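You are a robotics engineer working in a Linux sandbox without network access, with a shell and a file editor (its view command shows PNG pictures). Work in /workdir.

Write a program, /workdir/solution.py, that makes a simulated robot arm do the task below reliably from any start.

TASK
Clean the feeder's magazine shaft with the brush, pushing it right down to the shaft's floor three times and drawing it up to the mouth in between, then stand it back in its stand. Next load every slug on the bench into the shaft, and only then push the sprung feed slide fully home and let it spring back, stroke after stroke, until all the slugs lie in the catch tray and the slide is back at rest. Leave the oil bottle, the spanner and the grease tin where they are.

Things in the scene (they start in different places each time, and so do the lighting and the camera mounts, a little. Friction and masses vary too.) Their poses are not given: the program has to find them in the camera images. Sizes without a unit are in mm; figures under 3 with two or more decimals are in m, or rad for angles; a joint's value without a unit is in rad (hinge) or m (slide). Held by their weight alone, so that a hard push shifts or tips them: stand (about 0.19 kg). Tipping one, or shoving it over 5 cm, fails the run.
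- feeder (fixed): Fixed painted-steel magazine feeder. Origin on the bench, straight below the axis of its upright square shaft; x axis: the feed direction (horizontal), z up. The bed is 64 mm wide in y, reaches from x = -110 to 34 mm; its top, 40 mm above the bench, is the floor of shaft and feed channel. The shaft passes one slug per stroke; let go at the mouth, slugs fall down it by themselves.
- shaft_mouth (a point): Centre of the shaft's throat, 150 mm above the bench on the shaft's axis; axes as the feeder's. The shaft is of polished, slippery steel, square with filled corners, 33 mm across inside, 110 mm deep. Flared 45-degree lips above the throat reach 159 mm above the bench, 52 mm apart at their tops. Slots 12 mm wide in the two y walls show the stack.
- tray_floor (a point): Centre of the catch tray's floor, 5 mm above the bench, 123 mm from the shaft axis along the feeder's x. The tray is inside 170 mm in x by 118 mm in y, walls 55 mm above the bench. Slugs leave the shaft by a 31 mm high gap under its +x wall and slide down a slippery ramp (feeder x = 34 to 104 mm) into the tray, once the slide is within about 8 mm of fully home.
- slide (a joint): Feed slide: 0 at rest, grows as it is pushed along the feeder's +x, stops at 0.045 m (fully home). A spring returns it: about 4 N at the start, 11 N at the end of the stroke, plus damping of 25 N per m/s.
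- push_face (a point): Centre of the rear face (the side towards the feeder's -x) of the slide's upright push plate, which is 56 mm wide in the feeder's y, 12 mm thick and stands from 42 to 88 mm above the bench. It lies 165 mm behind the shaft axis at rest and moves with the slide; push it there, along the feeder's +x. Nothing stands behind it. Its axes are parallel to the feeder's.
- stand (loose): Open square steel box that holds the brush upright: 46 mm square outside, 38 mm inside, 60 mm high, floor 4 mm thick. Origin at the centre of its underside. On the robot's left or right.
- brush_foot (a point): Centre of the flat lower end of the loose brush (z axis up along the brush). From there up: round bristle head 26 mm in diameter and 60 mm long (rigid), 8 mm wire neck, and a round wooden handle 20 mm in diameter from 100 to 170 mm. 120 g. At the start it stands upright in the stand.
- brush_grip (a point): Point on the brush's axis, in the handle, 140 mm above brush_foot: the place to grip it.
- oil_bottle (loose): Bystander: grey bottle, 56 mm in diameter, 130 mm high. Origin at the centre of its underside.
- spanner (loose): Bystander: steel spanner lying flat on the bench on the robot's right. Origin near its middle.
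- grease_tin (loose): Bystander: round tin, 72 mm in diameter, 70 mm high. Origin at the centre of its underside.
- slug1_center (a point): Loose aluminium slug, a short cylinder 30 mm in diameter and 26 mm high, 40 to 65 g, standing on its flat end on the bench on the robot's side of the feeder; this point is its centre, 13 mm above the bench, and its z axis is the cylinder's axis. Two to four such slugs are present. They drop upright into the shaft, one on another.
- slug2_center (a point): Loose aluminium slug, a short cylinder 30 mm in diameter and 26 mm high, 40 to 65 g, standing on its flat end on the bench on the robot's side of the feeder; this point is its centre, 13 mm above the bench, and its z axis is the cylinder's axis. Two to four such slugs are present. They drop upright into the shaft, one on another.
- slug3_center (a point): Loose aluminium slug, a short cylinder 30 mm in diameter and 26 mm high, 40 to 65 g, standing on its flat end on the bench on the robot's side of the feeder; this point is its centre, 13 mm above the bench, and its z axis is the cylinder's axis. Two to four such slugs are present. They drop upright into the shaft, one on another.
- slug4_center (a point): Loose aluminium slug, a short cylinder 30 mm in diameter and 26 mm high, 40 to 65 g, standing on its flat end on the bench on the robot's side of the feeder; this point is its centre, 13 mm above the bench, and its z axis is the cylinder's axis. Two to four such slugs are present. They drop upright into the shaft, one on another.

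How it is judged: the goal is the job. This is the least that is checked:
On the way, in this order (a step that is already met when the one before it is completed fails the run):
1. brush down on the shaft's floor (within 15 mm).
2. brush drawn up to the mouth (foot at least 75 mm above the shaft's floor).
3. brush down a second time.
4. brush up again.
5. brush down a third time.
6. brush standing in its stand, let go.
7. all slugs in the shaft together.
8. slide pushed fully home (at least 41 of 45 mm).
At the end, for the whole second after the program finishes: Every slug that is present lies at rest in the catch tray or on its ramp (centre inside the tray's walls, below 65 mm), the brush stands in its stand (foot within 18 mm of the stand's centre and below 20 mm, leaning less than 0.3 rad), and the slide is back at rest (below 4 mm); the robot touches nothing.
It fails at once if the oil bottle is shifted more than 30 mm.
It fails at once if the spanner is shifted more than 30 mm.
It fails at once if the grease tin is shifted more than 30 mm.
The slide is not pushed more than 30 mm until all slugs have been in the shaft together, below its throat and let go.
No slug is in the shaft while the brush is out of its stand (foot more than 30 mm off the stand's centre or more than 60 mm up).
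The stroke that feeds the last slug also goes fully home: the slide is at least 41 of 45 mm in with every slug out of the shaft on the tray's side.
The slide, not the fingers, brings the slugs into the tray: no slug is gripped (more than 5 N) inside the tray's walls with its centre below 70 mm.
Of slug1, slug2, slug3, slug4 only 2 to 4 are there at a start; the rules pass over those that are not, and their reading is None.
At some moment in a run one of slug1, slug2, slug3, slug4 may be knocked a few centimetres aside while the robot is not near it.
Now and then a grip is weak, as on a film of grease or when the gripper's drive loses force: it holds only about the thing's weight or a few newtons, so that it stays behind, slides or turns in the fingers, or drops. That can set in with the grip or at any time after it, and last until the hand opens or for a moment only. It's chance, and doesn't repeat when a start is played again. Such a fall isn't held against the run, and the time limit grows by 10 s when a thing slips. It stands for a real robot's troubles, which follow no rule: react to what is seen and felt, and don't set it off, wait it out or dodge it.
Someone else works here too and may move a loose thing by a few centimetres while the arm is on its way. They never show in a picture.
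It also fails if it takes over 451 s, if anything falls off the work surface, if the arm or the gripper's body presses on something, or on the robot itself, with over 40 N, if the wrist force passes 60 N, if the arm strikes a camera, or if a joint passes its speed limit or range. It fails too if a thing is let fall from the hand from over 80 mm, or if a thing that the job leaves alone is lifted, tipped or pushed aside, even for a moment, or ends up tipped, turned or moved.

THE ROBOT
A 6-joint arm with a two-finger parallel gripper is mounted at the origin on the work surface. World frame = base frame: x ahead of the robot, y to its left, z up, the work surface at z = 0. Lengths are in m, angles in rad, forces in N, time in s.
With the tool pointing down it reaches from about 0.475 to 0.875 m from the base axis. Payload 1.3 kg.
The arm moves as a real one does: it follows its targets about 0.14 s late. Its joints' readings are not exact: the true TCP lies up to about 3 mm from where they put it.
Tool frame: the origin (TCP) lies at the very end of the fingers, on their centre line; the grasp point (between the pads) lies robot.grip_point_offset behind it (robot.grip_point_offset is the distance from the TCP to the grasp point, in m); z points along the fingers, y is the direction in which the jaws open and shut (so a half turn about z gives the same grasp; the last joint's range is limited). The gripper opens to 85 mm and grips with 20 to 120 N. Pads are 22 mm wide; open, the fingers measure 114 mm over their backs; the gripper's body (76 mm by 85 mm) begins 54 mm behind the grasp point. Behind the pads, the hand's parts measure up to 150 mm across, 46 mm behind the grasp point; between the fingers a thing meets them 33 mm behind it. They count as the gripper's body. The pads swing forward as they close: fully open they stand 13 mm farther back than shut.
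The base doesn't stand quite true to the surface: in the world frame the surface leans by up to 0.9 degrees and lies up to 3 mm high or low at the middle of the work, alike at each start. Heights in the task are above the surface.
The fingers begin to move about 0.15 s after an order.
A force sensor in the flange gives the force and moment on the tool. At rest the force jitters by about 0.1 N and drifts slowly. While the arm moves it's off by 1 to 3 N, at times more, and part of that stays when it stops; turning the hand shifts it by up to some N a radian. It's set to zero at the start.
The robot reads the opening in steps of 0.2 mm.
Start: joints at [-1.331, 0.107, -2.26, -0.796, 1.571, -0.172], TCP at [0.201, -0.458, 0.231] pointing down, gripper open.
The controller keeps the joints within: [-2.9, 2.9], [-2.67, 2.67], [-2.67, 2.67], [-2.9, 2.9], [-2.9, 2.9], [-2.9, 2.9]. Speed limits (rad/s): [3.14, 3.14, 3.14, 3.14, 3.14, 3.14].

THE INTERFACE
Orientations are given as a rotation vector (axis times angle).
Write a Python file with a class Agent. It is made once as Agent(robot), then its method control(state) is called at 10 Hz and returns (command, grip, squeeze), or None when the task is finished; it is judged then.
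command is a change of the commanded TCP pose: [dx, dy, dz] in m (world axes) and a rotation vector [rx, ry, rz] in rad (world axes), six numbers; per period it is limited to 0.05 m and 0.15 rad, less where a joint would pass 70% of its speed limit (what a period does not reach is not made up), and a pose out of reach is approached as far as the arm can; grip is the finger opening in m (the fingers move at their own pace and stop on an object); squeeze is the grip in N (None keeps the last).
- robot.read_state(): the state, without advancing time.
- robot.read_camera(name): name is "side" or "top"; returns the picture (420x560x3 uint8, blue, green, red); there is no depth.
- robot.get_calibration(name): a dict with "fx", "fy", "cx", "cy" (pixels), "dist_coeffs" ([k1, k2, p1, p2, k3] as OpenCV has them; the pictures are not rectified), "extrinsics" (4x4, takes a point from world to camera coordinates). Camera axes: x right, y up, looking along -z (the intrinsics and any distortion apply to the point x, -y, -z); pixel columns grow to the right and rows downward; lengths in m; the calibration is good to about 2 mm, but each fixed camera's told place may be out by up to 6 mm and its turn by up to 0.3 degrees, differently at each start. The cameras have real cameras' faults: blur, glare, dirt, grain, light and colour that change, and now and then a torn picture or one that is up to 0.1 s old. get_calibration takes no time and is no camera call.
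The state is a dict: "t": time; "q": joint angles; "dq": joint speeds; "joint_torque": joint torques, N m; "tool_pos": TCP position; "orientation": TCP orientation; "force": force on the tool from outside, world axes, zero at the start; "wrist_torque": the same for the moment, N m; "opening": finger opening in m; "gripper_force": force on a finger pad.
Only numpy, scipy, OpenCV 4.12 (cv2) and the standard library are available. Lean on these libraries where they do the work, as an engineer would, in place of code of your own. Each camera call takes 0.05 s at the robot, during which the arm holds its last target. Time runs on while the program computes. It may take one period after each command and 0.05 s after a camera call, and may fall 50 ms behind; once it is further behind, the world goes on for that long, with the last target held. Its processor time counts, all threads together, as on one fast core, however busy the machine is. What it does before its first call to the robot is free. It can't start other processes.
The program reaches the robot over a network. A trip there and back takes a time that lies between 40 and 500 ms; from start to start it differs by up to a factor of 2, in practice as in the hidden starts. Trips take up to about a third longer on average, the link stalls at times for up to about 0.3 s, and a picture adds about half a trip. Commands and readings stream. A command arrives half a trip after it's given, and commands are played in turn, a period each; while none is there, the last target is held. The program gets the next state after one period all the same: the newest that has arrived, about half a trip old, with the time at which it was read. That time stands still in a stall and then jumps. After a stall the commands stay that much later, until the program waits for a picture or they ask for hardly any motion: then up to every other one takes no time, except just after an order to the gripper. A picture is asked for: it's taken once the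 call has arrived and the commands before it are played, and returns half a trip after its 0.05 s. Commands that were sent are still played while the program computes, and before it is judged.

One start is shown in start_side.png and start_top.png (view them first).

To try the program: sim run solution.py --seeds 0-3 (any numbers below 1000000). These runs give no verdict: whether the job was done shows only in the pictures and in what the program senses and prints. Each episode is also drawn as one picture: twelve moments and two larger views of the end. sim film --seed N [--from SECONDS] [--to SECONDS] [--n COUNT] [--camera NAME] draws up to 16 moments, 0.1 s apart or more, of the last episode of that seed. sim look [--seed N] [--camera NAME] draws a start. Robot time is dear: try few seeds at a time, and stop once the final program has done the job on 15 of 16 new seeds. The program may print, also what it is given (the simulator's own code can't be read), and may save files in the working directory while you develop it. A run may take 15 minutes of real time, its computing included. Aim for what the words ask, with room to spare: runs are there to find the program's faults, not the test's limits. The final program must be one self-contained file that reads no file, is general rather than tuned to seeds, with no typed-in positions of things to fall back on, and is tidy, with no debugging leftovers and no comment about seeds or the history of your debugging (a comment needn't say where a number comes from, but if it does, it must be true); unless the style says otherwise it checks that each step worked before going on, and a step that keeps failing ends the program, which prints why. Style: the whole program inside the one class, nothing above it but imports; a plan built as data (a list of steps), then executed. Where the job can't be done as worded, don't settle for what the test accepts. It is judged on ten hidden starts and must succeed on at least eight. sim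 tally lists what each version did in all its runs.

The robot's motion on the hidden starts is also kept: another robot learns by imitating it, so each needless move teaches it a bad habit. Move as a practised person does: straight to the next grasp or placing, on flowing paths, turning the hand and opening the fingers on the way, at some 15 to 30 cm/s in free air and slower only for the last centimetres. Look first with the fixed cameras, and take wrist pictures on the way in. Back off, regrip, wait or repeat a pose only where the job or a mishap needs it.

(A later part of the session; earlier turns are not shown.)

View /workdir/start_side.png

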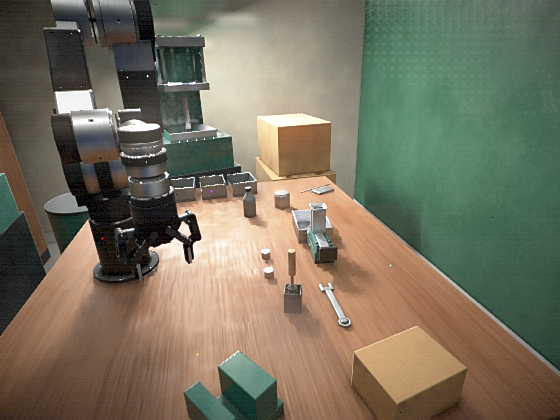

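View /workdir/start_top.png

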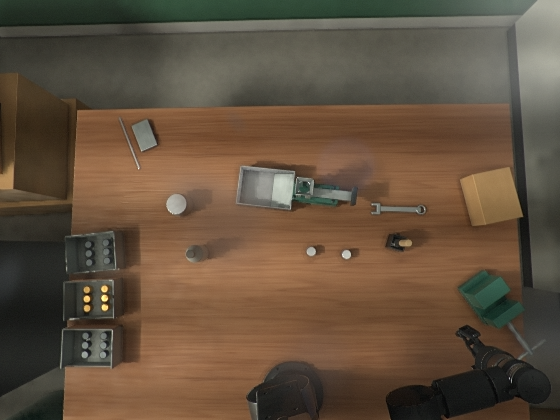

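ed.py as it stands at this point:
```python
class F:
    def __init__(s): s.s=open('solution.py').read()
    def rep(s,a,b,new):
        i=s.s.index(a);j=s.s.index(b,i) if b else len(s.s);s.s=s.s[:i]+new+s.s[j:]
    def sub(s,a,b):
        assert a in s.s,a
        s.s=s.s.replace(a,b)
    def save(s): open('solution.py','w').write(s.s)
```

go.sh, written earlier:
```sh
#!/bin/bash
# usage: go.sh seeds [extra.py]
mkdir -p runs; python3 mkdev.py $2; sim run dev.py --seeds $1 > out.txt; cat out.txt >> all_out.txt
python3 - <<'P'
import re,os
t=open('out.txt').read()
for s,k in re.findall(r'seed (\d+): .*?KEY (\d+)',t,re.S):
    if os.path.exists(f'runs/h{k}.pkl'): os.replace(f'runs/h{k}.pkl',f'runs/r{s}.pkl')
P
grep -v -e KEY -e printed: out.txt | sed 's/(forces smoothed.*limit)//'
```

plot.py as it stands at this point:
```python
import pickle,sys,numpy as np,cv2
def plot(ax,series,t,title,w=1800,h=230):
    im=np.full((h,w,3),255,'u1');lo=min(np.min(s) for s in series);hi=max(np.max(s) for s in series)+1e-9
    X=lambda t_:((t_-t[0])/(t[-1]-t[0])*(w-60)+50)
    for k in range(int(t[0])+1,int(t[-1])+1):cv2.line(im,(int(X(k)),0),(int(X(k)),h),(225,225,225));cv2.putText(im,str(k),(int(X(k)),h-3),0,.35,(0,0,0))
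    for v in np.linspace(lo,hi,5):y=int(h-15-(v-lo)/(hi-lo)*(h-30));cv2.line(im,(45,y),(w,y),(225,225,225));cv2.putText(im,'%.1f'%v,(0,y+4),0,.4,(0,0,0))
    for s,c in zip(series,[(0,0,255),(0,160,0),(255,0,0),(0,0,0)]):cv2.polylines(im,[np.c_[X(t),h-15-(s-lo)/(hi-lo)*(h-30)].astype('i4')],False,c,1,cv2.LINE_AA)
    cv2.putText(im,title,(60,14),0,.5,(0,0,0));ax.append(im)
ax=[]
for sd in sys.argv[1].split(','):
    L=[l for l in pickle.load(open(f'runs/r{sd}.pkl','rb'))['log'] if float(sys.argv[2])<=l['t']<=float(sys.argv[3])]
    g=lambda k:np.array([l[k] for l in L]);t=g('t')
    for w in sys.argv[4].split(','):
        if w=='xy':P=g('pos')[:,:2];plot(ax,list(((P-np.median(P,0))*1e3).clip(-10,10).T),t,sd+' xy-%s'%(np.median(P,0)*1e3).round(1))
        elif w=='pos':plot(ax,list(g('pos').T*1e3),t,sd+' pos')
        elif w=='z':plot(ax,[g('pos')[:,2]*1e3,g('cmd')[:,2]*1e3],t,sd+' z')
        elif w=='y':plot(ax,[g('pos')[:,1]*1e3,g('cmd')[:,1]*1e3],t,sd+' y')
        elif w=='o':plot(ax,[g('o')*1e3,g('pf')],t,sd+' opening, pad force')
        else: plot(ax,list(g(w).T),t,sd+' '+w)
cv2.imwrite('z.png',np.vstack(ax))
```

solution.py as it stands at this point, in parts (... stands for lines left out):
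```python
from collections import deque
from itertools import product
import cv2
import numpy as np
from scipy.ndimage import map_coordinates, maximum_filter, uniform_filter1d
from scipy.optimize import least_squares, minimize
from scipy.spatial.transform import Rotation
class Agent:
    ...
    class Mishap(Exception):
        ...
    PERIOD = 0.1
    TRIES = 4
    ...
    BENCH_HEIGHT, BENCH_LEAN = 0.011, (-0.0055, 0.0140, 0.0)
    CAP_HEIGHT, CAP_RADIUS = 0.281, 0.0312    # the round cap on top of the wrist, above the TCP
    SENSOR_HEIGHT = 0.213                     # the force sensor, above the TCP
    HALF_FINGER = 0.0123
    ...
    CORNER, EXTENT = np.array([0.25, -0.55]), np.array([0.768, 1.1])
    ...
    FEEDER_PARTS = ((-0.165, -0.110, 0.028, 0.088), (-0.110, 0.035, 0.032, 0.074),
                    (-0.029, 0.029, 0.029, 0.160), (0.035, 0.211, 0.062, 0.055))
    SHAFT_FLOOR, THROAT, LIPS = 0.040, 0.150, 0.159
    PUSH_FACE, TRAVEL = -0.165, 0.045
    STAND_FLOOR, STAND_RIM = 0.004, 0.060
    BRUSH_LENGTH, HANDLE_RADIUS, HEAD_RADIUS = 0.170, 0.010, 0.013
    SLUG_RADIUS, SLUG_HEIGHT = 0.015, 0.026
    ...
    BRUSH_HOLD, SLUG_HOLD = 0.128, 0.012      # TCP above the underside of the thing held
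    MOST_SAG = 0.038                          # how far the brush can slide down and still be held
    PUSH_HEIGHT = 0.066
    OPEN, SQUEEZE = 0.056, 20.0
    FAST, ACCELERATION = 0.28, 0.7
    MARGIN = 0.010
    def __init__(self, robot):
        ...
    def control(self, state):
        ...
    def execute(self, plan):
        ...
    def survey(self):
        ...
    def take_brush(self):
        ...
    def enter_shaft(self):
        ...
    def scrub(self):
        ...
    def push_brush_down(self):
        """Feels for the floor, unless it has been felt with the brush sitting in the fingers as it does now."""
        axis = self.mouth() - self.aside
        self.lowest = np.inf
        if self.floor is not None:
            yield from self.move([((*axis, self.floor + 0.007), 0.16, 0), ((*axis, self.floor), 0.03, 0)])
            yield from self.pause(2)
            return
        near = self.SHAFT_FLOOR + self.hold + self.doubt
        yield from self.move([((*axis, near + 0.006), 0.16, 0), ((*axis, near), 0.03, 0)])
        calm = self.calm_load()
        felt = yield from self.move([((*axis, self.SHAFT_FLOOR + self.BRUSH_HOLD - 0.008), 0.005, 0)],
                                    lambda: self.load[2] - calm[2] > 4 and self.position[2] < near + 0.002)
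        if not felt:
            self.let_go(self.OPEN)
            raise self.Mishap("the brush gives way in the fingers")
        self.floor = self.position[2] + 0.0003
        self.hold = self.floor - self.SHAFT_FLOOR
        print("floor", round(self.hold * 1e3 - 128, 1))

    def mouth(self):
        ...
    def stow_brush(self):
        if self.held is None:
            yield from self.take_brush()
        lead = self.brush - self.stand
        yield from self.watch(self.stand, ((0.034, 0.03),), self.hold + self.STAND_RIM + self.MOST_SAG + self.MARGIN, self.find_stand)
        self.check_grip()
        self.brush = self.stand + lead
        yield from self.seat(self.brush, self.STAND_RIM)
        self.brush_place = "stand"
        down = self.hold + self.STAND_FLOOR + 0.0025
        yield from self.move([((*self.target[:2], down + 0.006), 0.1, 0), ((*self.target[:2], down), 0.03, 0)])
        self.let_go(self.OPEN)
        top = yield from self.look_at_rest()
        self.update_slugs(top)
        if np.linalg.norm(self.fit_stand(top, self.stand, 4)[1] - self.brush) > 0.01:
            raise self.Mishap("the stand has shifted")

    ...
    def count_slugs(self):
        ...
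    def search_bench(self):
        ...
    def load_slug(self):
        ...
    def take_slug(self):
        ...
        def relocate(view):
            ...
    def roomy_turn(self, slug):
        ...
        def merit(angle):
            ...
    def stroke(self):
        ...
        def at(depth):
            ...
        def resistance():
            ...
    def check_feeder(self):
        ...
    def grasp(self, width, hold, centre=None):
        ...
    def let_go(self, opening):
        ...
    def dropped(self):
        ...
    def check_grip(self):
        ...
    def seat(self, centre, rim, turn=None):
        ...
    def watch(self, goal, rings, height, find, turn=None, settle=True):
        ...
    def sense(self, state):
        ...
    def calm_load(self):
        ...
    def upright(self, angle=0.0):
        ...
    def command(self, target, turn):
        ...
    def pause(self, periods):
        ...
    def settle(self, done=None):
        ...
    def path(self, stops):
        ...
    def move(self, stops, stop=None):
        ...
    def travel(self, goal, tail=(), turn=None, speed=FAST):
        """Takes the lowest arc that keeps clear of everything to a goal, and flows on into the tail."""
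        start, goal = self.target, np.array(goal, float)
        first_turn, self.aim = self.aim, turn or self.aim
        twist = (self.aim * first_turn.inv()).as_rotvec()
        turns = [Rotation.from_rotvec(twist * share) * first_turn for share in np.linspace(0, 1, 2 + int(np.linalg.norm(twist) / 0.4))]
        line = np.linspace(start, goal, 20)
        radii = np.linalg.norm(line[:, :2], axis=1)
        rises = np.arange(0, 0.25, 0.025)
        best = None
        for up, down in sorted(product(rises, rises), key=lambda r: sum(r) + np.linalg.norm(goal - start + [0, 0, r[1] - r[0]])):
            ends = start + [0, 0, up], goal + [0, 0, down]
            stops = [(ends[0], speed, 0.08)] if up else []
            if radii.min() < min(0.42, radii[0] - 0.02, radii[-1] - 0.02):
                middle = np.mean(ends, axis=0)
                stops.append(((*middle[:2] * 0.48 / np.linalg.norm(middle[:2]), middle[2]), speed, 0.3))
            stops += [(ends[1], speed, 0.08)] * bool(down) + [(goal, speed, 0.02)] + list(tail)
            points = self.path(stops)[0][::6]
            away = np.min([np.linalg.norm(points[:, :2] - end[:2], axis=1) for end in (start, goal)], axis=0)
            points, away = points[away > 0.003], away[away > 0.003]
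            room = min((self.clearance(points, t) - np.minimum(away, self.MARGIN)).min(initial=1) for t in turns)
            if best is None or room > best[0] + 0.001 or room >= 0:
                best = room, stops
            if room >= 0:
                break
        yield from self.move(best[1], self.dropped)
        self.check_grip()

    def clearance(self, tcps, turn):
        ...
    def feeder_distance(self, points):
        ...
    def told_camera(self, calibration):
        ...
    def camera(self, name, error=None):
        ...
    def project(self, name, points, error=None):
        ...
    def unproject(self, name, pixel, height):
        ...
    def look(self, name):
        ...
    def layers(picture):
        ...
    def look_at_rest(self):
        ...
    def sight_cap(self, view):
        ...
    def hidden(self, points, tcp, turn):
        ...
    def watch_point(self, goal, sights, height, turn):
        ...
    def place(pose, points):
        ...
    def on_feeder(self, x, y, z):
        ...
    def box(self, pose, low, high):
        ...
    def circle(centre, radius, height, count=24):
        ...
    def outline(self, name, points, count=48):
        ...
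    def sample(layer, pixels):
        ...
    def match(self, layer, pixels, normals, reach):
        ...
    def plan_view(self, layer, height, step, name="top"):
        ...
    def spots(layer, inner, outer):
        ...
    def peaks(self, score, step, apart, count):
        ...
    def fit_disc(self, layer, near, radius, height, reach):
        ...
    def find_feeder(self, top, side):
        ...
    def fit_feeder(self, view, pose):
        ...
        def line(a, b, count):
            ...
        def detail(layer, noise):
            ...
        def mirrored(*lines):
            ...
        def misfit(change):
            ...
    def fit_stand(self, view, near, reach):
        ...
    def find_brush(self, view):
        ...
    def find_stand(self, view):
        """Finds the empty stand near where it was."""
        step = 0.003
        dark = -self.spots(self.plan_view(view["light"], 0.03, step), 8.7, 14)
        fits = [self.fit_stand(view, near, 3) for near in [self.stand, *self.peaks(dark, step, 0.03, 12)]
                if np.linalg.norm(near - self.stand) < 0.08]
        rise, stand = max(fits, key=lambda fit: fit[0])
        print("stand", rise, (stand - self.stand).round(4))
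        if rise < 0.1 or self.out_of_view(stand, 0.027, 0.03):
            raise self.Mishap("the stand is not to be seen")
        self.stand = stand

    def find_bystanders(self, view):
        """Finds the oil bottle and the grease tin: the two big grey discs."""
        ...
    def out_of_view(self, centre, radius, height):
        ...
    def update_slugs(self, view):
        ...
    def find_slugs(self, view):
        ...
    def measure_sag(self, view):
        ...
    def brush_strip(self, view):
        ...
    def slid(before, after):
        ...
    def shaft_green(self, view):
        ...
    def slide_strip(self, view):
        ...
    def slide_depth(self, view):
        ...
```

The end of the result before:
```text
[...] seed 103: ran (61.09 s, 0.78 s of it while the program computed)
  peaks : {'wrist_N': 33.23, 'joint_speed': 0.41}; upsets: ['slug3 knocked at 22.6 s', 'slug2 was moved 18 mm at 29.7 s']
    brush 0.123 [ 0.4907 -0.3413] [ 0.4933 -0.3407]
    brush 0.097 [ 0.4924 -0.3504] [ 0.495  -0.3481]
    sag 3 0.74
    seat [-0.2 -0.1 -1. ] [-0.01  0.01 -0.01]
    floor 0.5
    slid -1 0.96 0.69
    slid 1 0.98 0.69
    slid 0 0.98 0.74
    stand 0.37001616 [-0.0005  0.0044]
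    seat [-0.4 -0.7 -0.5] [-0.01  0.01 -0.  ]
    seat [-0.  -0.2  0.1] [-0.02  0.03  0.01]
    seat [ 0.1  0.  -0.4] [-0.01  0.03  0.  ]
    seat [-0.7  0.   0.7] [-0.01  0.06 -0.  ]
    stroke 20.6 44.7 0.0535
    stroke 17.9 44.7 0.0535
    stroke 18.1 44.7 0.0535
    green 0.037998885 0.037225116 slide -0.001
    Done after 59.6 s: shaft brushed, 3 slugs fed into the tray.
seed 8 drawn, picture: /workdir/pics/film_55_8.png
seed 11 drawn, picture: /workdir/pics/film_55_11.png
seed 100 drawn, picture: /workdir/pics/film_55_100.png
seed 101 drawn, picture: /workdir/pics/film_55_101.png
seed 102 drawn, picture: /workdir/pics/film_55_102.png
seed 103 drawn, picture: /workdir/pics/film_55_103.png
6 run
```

```bash
cd /workdir; cat > ends.py <<'E'
import pickle,numpy as np,cv2,sys
o=[]
for sd in sys.argv[1:]:
    d=pickle.load(open(f'runs/r{sd}.pkl','rb'));p=[p for p in d['pics'] if p['name']=='top'][-1]
    im=cv2.resize(p['im'][145:275,140:440],None,fx=2.1,fy=2.1,interpolation=cv2.INTER_CUBIC);cv2.putText(im,sd,(4,18),0,.7,(0,255,255),2);o.append(im)
while len(o)%3:o.append(0*o[0])
cv2.imwrite('z2.png',np.vstack([np.hstack(o[i:i+3]) for i in range(0,len(o),3)]))
E
python3 ends.py 8 11 100 101 102 103; python3 plot.py 103 0 61 pos,f,o; cp z.png z3.png; python3 plot.py 100 44 56 y,f; cp z.png z4.png;  python3 plot.py 102 0 77 pos; python3 -c "
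import cv2,numpy as np
cv2.imwrite('z.png',np.vstack([cv2.imread(f) for f in('z3.png','z4.png','z.png')]))"
```

View /workdir/z2.png

View /workdir/z.png

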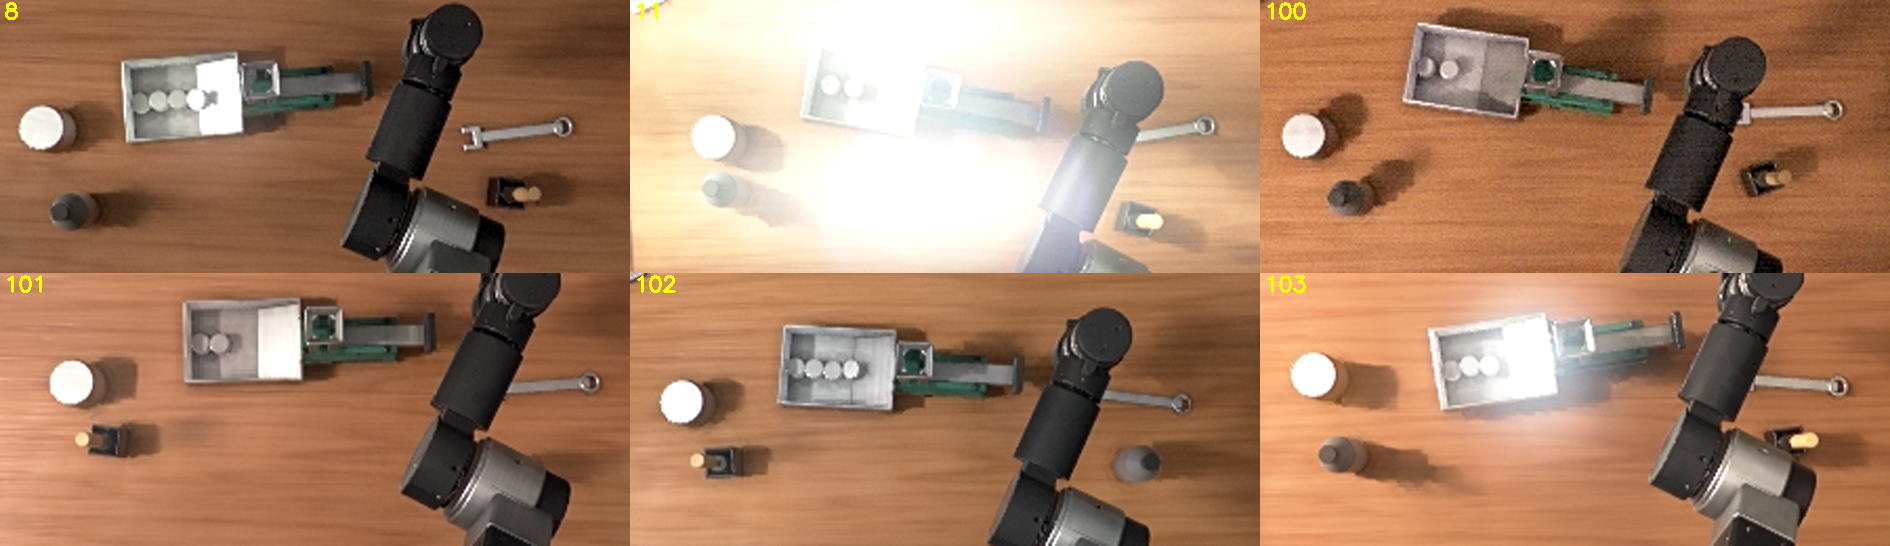

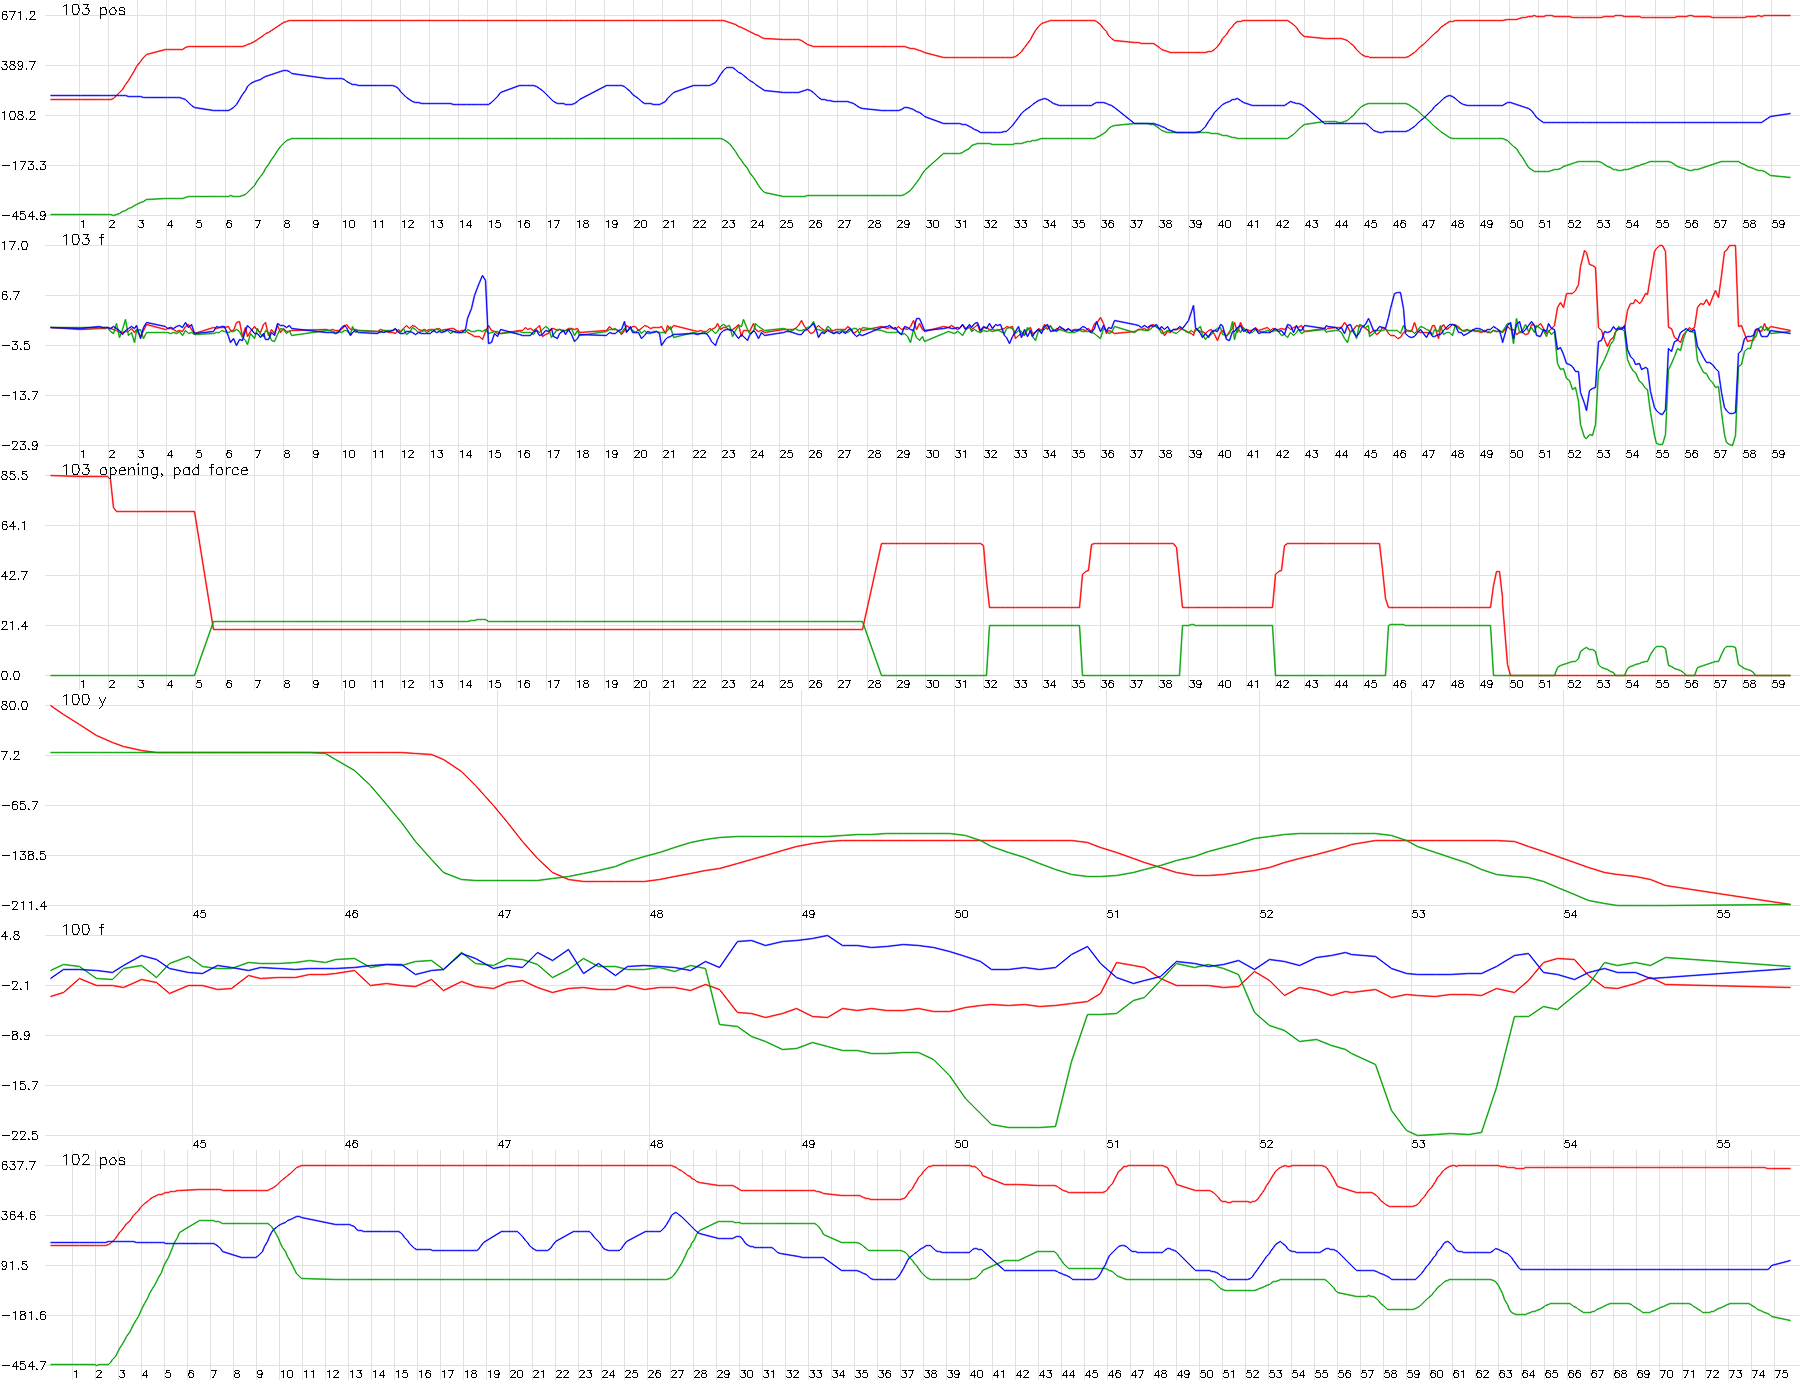

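```bash
cd /workdir; cat > scan.py <<'E'
import pickle,glob,numpy as np,sys
for f in (sorted(glob.glob('runs/r*.pkl')) if len(sys.argv)<2 else [f'runs/r{s}.pkl' for s in sys.argv[1:]]):
    L=pickle.load(open(f,'rb'))['log'];g=np.array([l['grip'] for l in L]);bad=[]
    for i in range(14,len(L)):
        l=L[i]
        if (g[i-14:i+1]==0).all() and l['tag'][:4] not in('feed','push','empt','fini') and l['pf']<17: bad.append((round(l['t'],1),round(l['o']*1e3),round(l['pf'],1)))
    if bad:print(f,bad[:4],len(bad))
E
python3 scan.py; python3 - <<'E'
from solution import *
import pickle,glob
class R:
    def __init__(s,c):s.c=c
    def get_calibration(s,n):return s.c[n]
for sd in (0,8,11,12,100,101,102,103):
  d=pickle.load(open(f'runs/r{sd}.pkl','rb'));a=Agent(R(d['cal']));o=[]
  for p in d['pics']:
    if p['tag'][:5]=='stand' and p['name']=='top':
        a.errors=p['errors'];a.sense(p['st']);v=a.layers(p['im']);o.append('%.0f: %.2f/%.2f'%(a.position[2]*1e3,a.fit_stand(v,p['stand'],1)[0],max(a.fit_stand(v,p['stand']+e,1)[0] for e in np.array([(.04,0),(-.04,0),(0,.04),(0,-.04)]))))
  print(sd,o)
E
```

```text
runs/r16.pkl [(53.6, 29, 12.0), (53.7, 29, 12.0), (53.8, 29, 12.0), (53.9, 29, 12.0)] 162
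0 ['236: 0.39/0.11', '135: 0.27/0.08']
8 ['236: 0.52/0.10', '135: 0.32/0.06']
11 ['237: 0.13/0.01', '237: 0.14/0.01', '237: 0.13/0.02', '136: 0.08/0.03', '135: 0.07/0.03', '135: 0.06/0.03', '135: 0.05/0.02', '203: 0.11/0.05', '204: 0.11/0.03', '204: 0.11/0.05', '133: 0.08/0.03', '133: 0.06/0.02', '133: 0.06/0.02', '235: 0.14/0.10', '236: 0.15/0.12', '236: 0.13/0.09', '135: 0.08/0.03', '134: 0.07/0.02', '134: 0.08/0.03', '134: 0.07/0.02']
12 ['236: 0.42/0.06', '135: 0.29/0.12']
100 ['237: 0.39/0.16', '135: 0.18/0.07']
101 ['237: 0.43/0.27', '135: 0.28/0.20']
102 ['236: 0.34/0.21', '135: 0.29/0.18']
103 ['237: 0.37/0.07', '135: 0.21/0.07']
```

```bash
cd /workdir; python3 - <<'E'
from ed import F
f=F()
f.sub("self.floor = self.position[2] + 0.0003\n        self.hold = self.floor - self.SHAFT_FLOOR","self.hold = self.position[2] - self.SHAFT_FLOOR\n        self.floor = self.position[2] - 0.0008")
f.sub("self.hold + self.STAND_RIM + self.MOST_SAG + self.MARGIN, self.find_stand)\n        self.check_grip()","self.hold + self.STAND_RIM + 0.06, self.find_stand)")
f.sub("yield from self.watch(self.stand, ((0.034, 0.03),),","rise = yield from self.watch(self.stand, ((0.034, 0.03),),")
f.sub('''        if np.linalg.norm(self.fit_stand(top, self.stand, 4)[1] - self.brush) > 0.01:
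''','''        if self.fit_stand(top, self.stand, 1)[0] < 0.3 * rise:
''')
f.sub("        self.stand = stand\n\n    def find_by","        self.stand = stand\n        return rise\n\n    def find_by")
f.sub('''        rises = np.arange(0, 0.25, 0.025)
        best = None
        for up, down in sorted(product(rises, rises), key=lambda r: sum(r) + np.linalg.norm(goal - start + [0, 0, r[1] - r[0]])):''','''        climb = goal[2] - start[2]
        ups, downs = (np.r_[np.arange(0, 0.25, 0.02), max(level, 0)] for level in (climb, -climb))
        best = None
        for up, down in sorted(product(ups, downs), key=lambda r: sum(r) + np.linalg.norm(goal - start + [0, 0, r[1] - r[0]])):''')
f.sub("(ends[0], speed, 0.08)","(ends[0], speed, 0.06)");f.sub("(ends[1], speed, 0.08)","(ends[1], speed, 0.06)")
f.save()
E
cat > x_lay.py <<'E'
class Agent(Logged):
    def execute(s,plan):
        return super().execute([plan[0],('lay',s.lay)])
    def lay(s):
        yield from s.travel((.55,-.1,.25),turn=s.upright());yield from s.look_at_rest()
        for k,(yaw,spot) in enumerate(((0,(.36,-.09)),(.7,(.52,.0)))):
            s.slugs=sorted(s.slugs,key=lambda p:abs(p[1]))
            yield from s.take_slug()
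            if k==0:
                yield from s.travel((.40,-.09,.09),turn=s.upright())
                s.aim=Rotation.from_rotvec([-1.0,0,0])*s.upright()
                yield from s.move([((.40,-.09,.08),.1,0)]);yield from s.move([((.40,-.09,.032),.05,0)]);yield from s.pause(5);print(s.position,s.load,s.log[-1]['q'])
                s.look('side');s.let_go(.056);yield from s.pause(5);yield from s.move([((.40,-.09,.12),.1,0)])
            else:
                yield from s.travel((.50,0.05,.07),turn=s.upright())
                s.aim=Rotation.from_rotvec([0,0,.6])*Rotation.from_rotvec([1.0,0,0])*s.upright()
                yield from s.move([((.50,.05,.075),.1,0)]);yield from s.pause(5);s.let_go(.056);yield from s.pause(5)
            s.aim=s.upright();yield from s.move([((*s.target[:2],.22),.2,0)])
            yield from s.travel((.5,-.4,.25))
            for i in range(2):
                v=yield from s.look_at_rest();print(s.time,np.round(s.find_slugs(v),3).tolist());s.look('side');yield from s.pause(10)
            s.update_slugs(v)
        raise SystemError
E
./go.sh 1,2,10,21 x_lay.py; python3 - <<'E'
import pickle,numpy as np,cv2
o=[]
for sd in (1,2,10,21):
    P=[p for p in pickle.load(open(f'runs/r{sd}.pkl','rb'))['pics'] if p['name']=='top']
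    o.append(np.hstack([cv2.resize(p['im'][190:300,195:355],None,fx=4,fy=4,interpolation=cv2.INTER_CUBIC) for p in (P[-4],P[-2],P[-1])]))
cv2.imwrite('z.png',np.vstack(o))
E
```

View /workdir/z.png

```text
seed 1: ran (41.63 s, 0.8 s of it while the program computed)
  peaks : {'wrist_N': 3.1, 'joint_speed': 0.51}; upsets: ['slug2 knocked at 40.1 s']
    brush 0.185 [0.468  0.3088] [0.4692 0.3074]
    [ 0.40001975 -0.08953677  0.0322137 ] [-1.56455317  6.05699415  2.66165562  0.70549278 -0.01149008 -0.04181735] [ 0.05775865  1.1582553  -2.44536632 -1.92784757  0.56865129  1.50624194]
    18.8583 [[0.476, 0.17], [0.445, -0.052]]
    21.3 [[0.476, 0.17], [0.445, -0.052]]
    35.7833 [[0.476, 0.17]]
    38.2917 [[0.476, 0.17]]
seed 2: ran (39.45 s, 0.72 s of it while the program computed)
  peaks : {'wrist_N': 2.16, 'joint_speed': 0.51}; upsets: ['slug1 was moved 19 mm at 5.3 s']
    brush 0.225 [0.4623 0.3377] [0.4622 0.3406]
    [ 0.40028873 -0.08938944  0.03203974] [-0.61125207  0.65566861  1.19290973  0.80223357  0.01175999  0.00210065] [ 0.05797327  1.1671351  -2.44108618 -1.93173281  0.56895788  1.83273817]
    17.9583 [[0.437, 0.158], [0.474, 0.057]]
    20.15 [[0.437, 0.158], [0.474, 0.057]]
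    34.2167 [[0.437, 0.158]]
    36.4417 [[0.437, 0.157]]
seed 10: ran (41.66 s, 0.92 s of it while the program computed)
  peaks : {'wrist_N': 5.35, 'joint_speed': 0.51}; upsets: ['slug2 knocked at 16.4 s']
    brush 0.133 [0.4655 0.3569] [0.4668 0.3609]
    [ 0.40003137 -0.08948718  0.03224638] [-0.07088721 -1.42956542 -1.16640548  0.80283892 -0.01611012  0.00551243] [ 0.05780904  1.15587502 -2.44658975 -1.92702779  0.56886524  1.81430069]
    19.0083 [[0.446, 0.048], [0.465, -0.177]]
    21.4917 [[0.465, -0.177], [0.446, 0.048]]
    35.9083 [[0.446, 0.048]]
    38.4167 [[0.446, 0.048]]
seed 21: ran (41.78 s, 0.67 s of it while the program computed)
  peaks : {'wrist_N': 5.67, 'joint_speed': 0.51}; upsets: ['slug1 knocked at 40.5 s']
    brush 0.165 [ 0.4842 -0.2939] [ 0.4814 -0.2923]
    [ 0.4000331  -0.08948809  0.03244542] [ 0.80573048 -3.33157156  0.47507225  0.85259616 -0.0599309  -0.10777243] [ 0.05778051  1.15333255 -2.44779742 -1.92587684  0.56895697  1.83605456]
    18.7667 [[0.443, 0.183], [0.443, -0.14], [0.456, 0.072]]
    21.2833 [[0.443, 0.183], [0.443, -0.14], [0.456, 0.072]]
    35.9 [[0.444, 0.183], [0.456, 0.072]]
    38.4917 [[0.444, 0.183], [0.456, 0.072]]
seed 1 drawn, picture: /workdir/pics/film_59_1.png
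seed 2 drawn, picture: /workdir/pics/film_59_2.png
seed 10 drawn, picture: /workdir/pics/film_59_10.png
seed 21 drawn, picture: /workdir/pics/film_59_21.png
4 run
```

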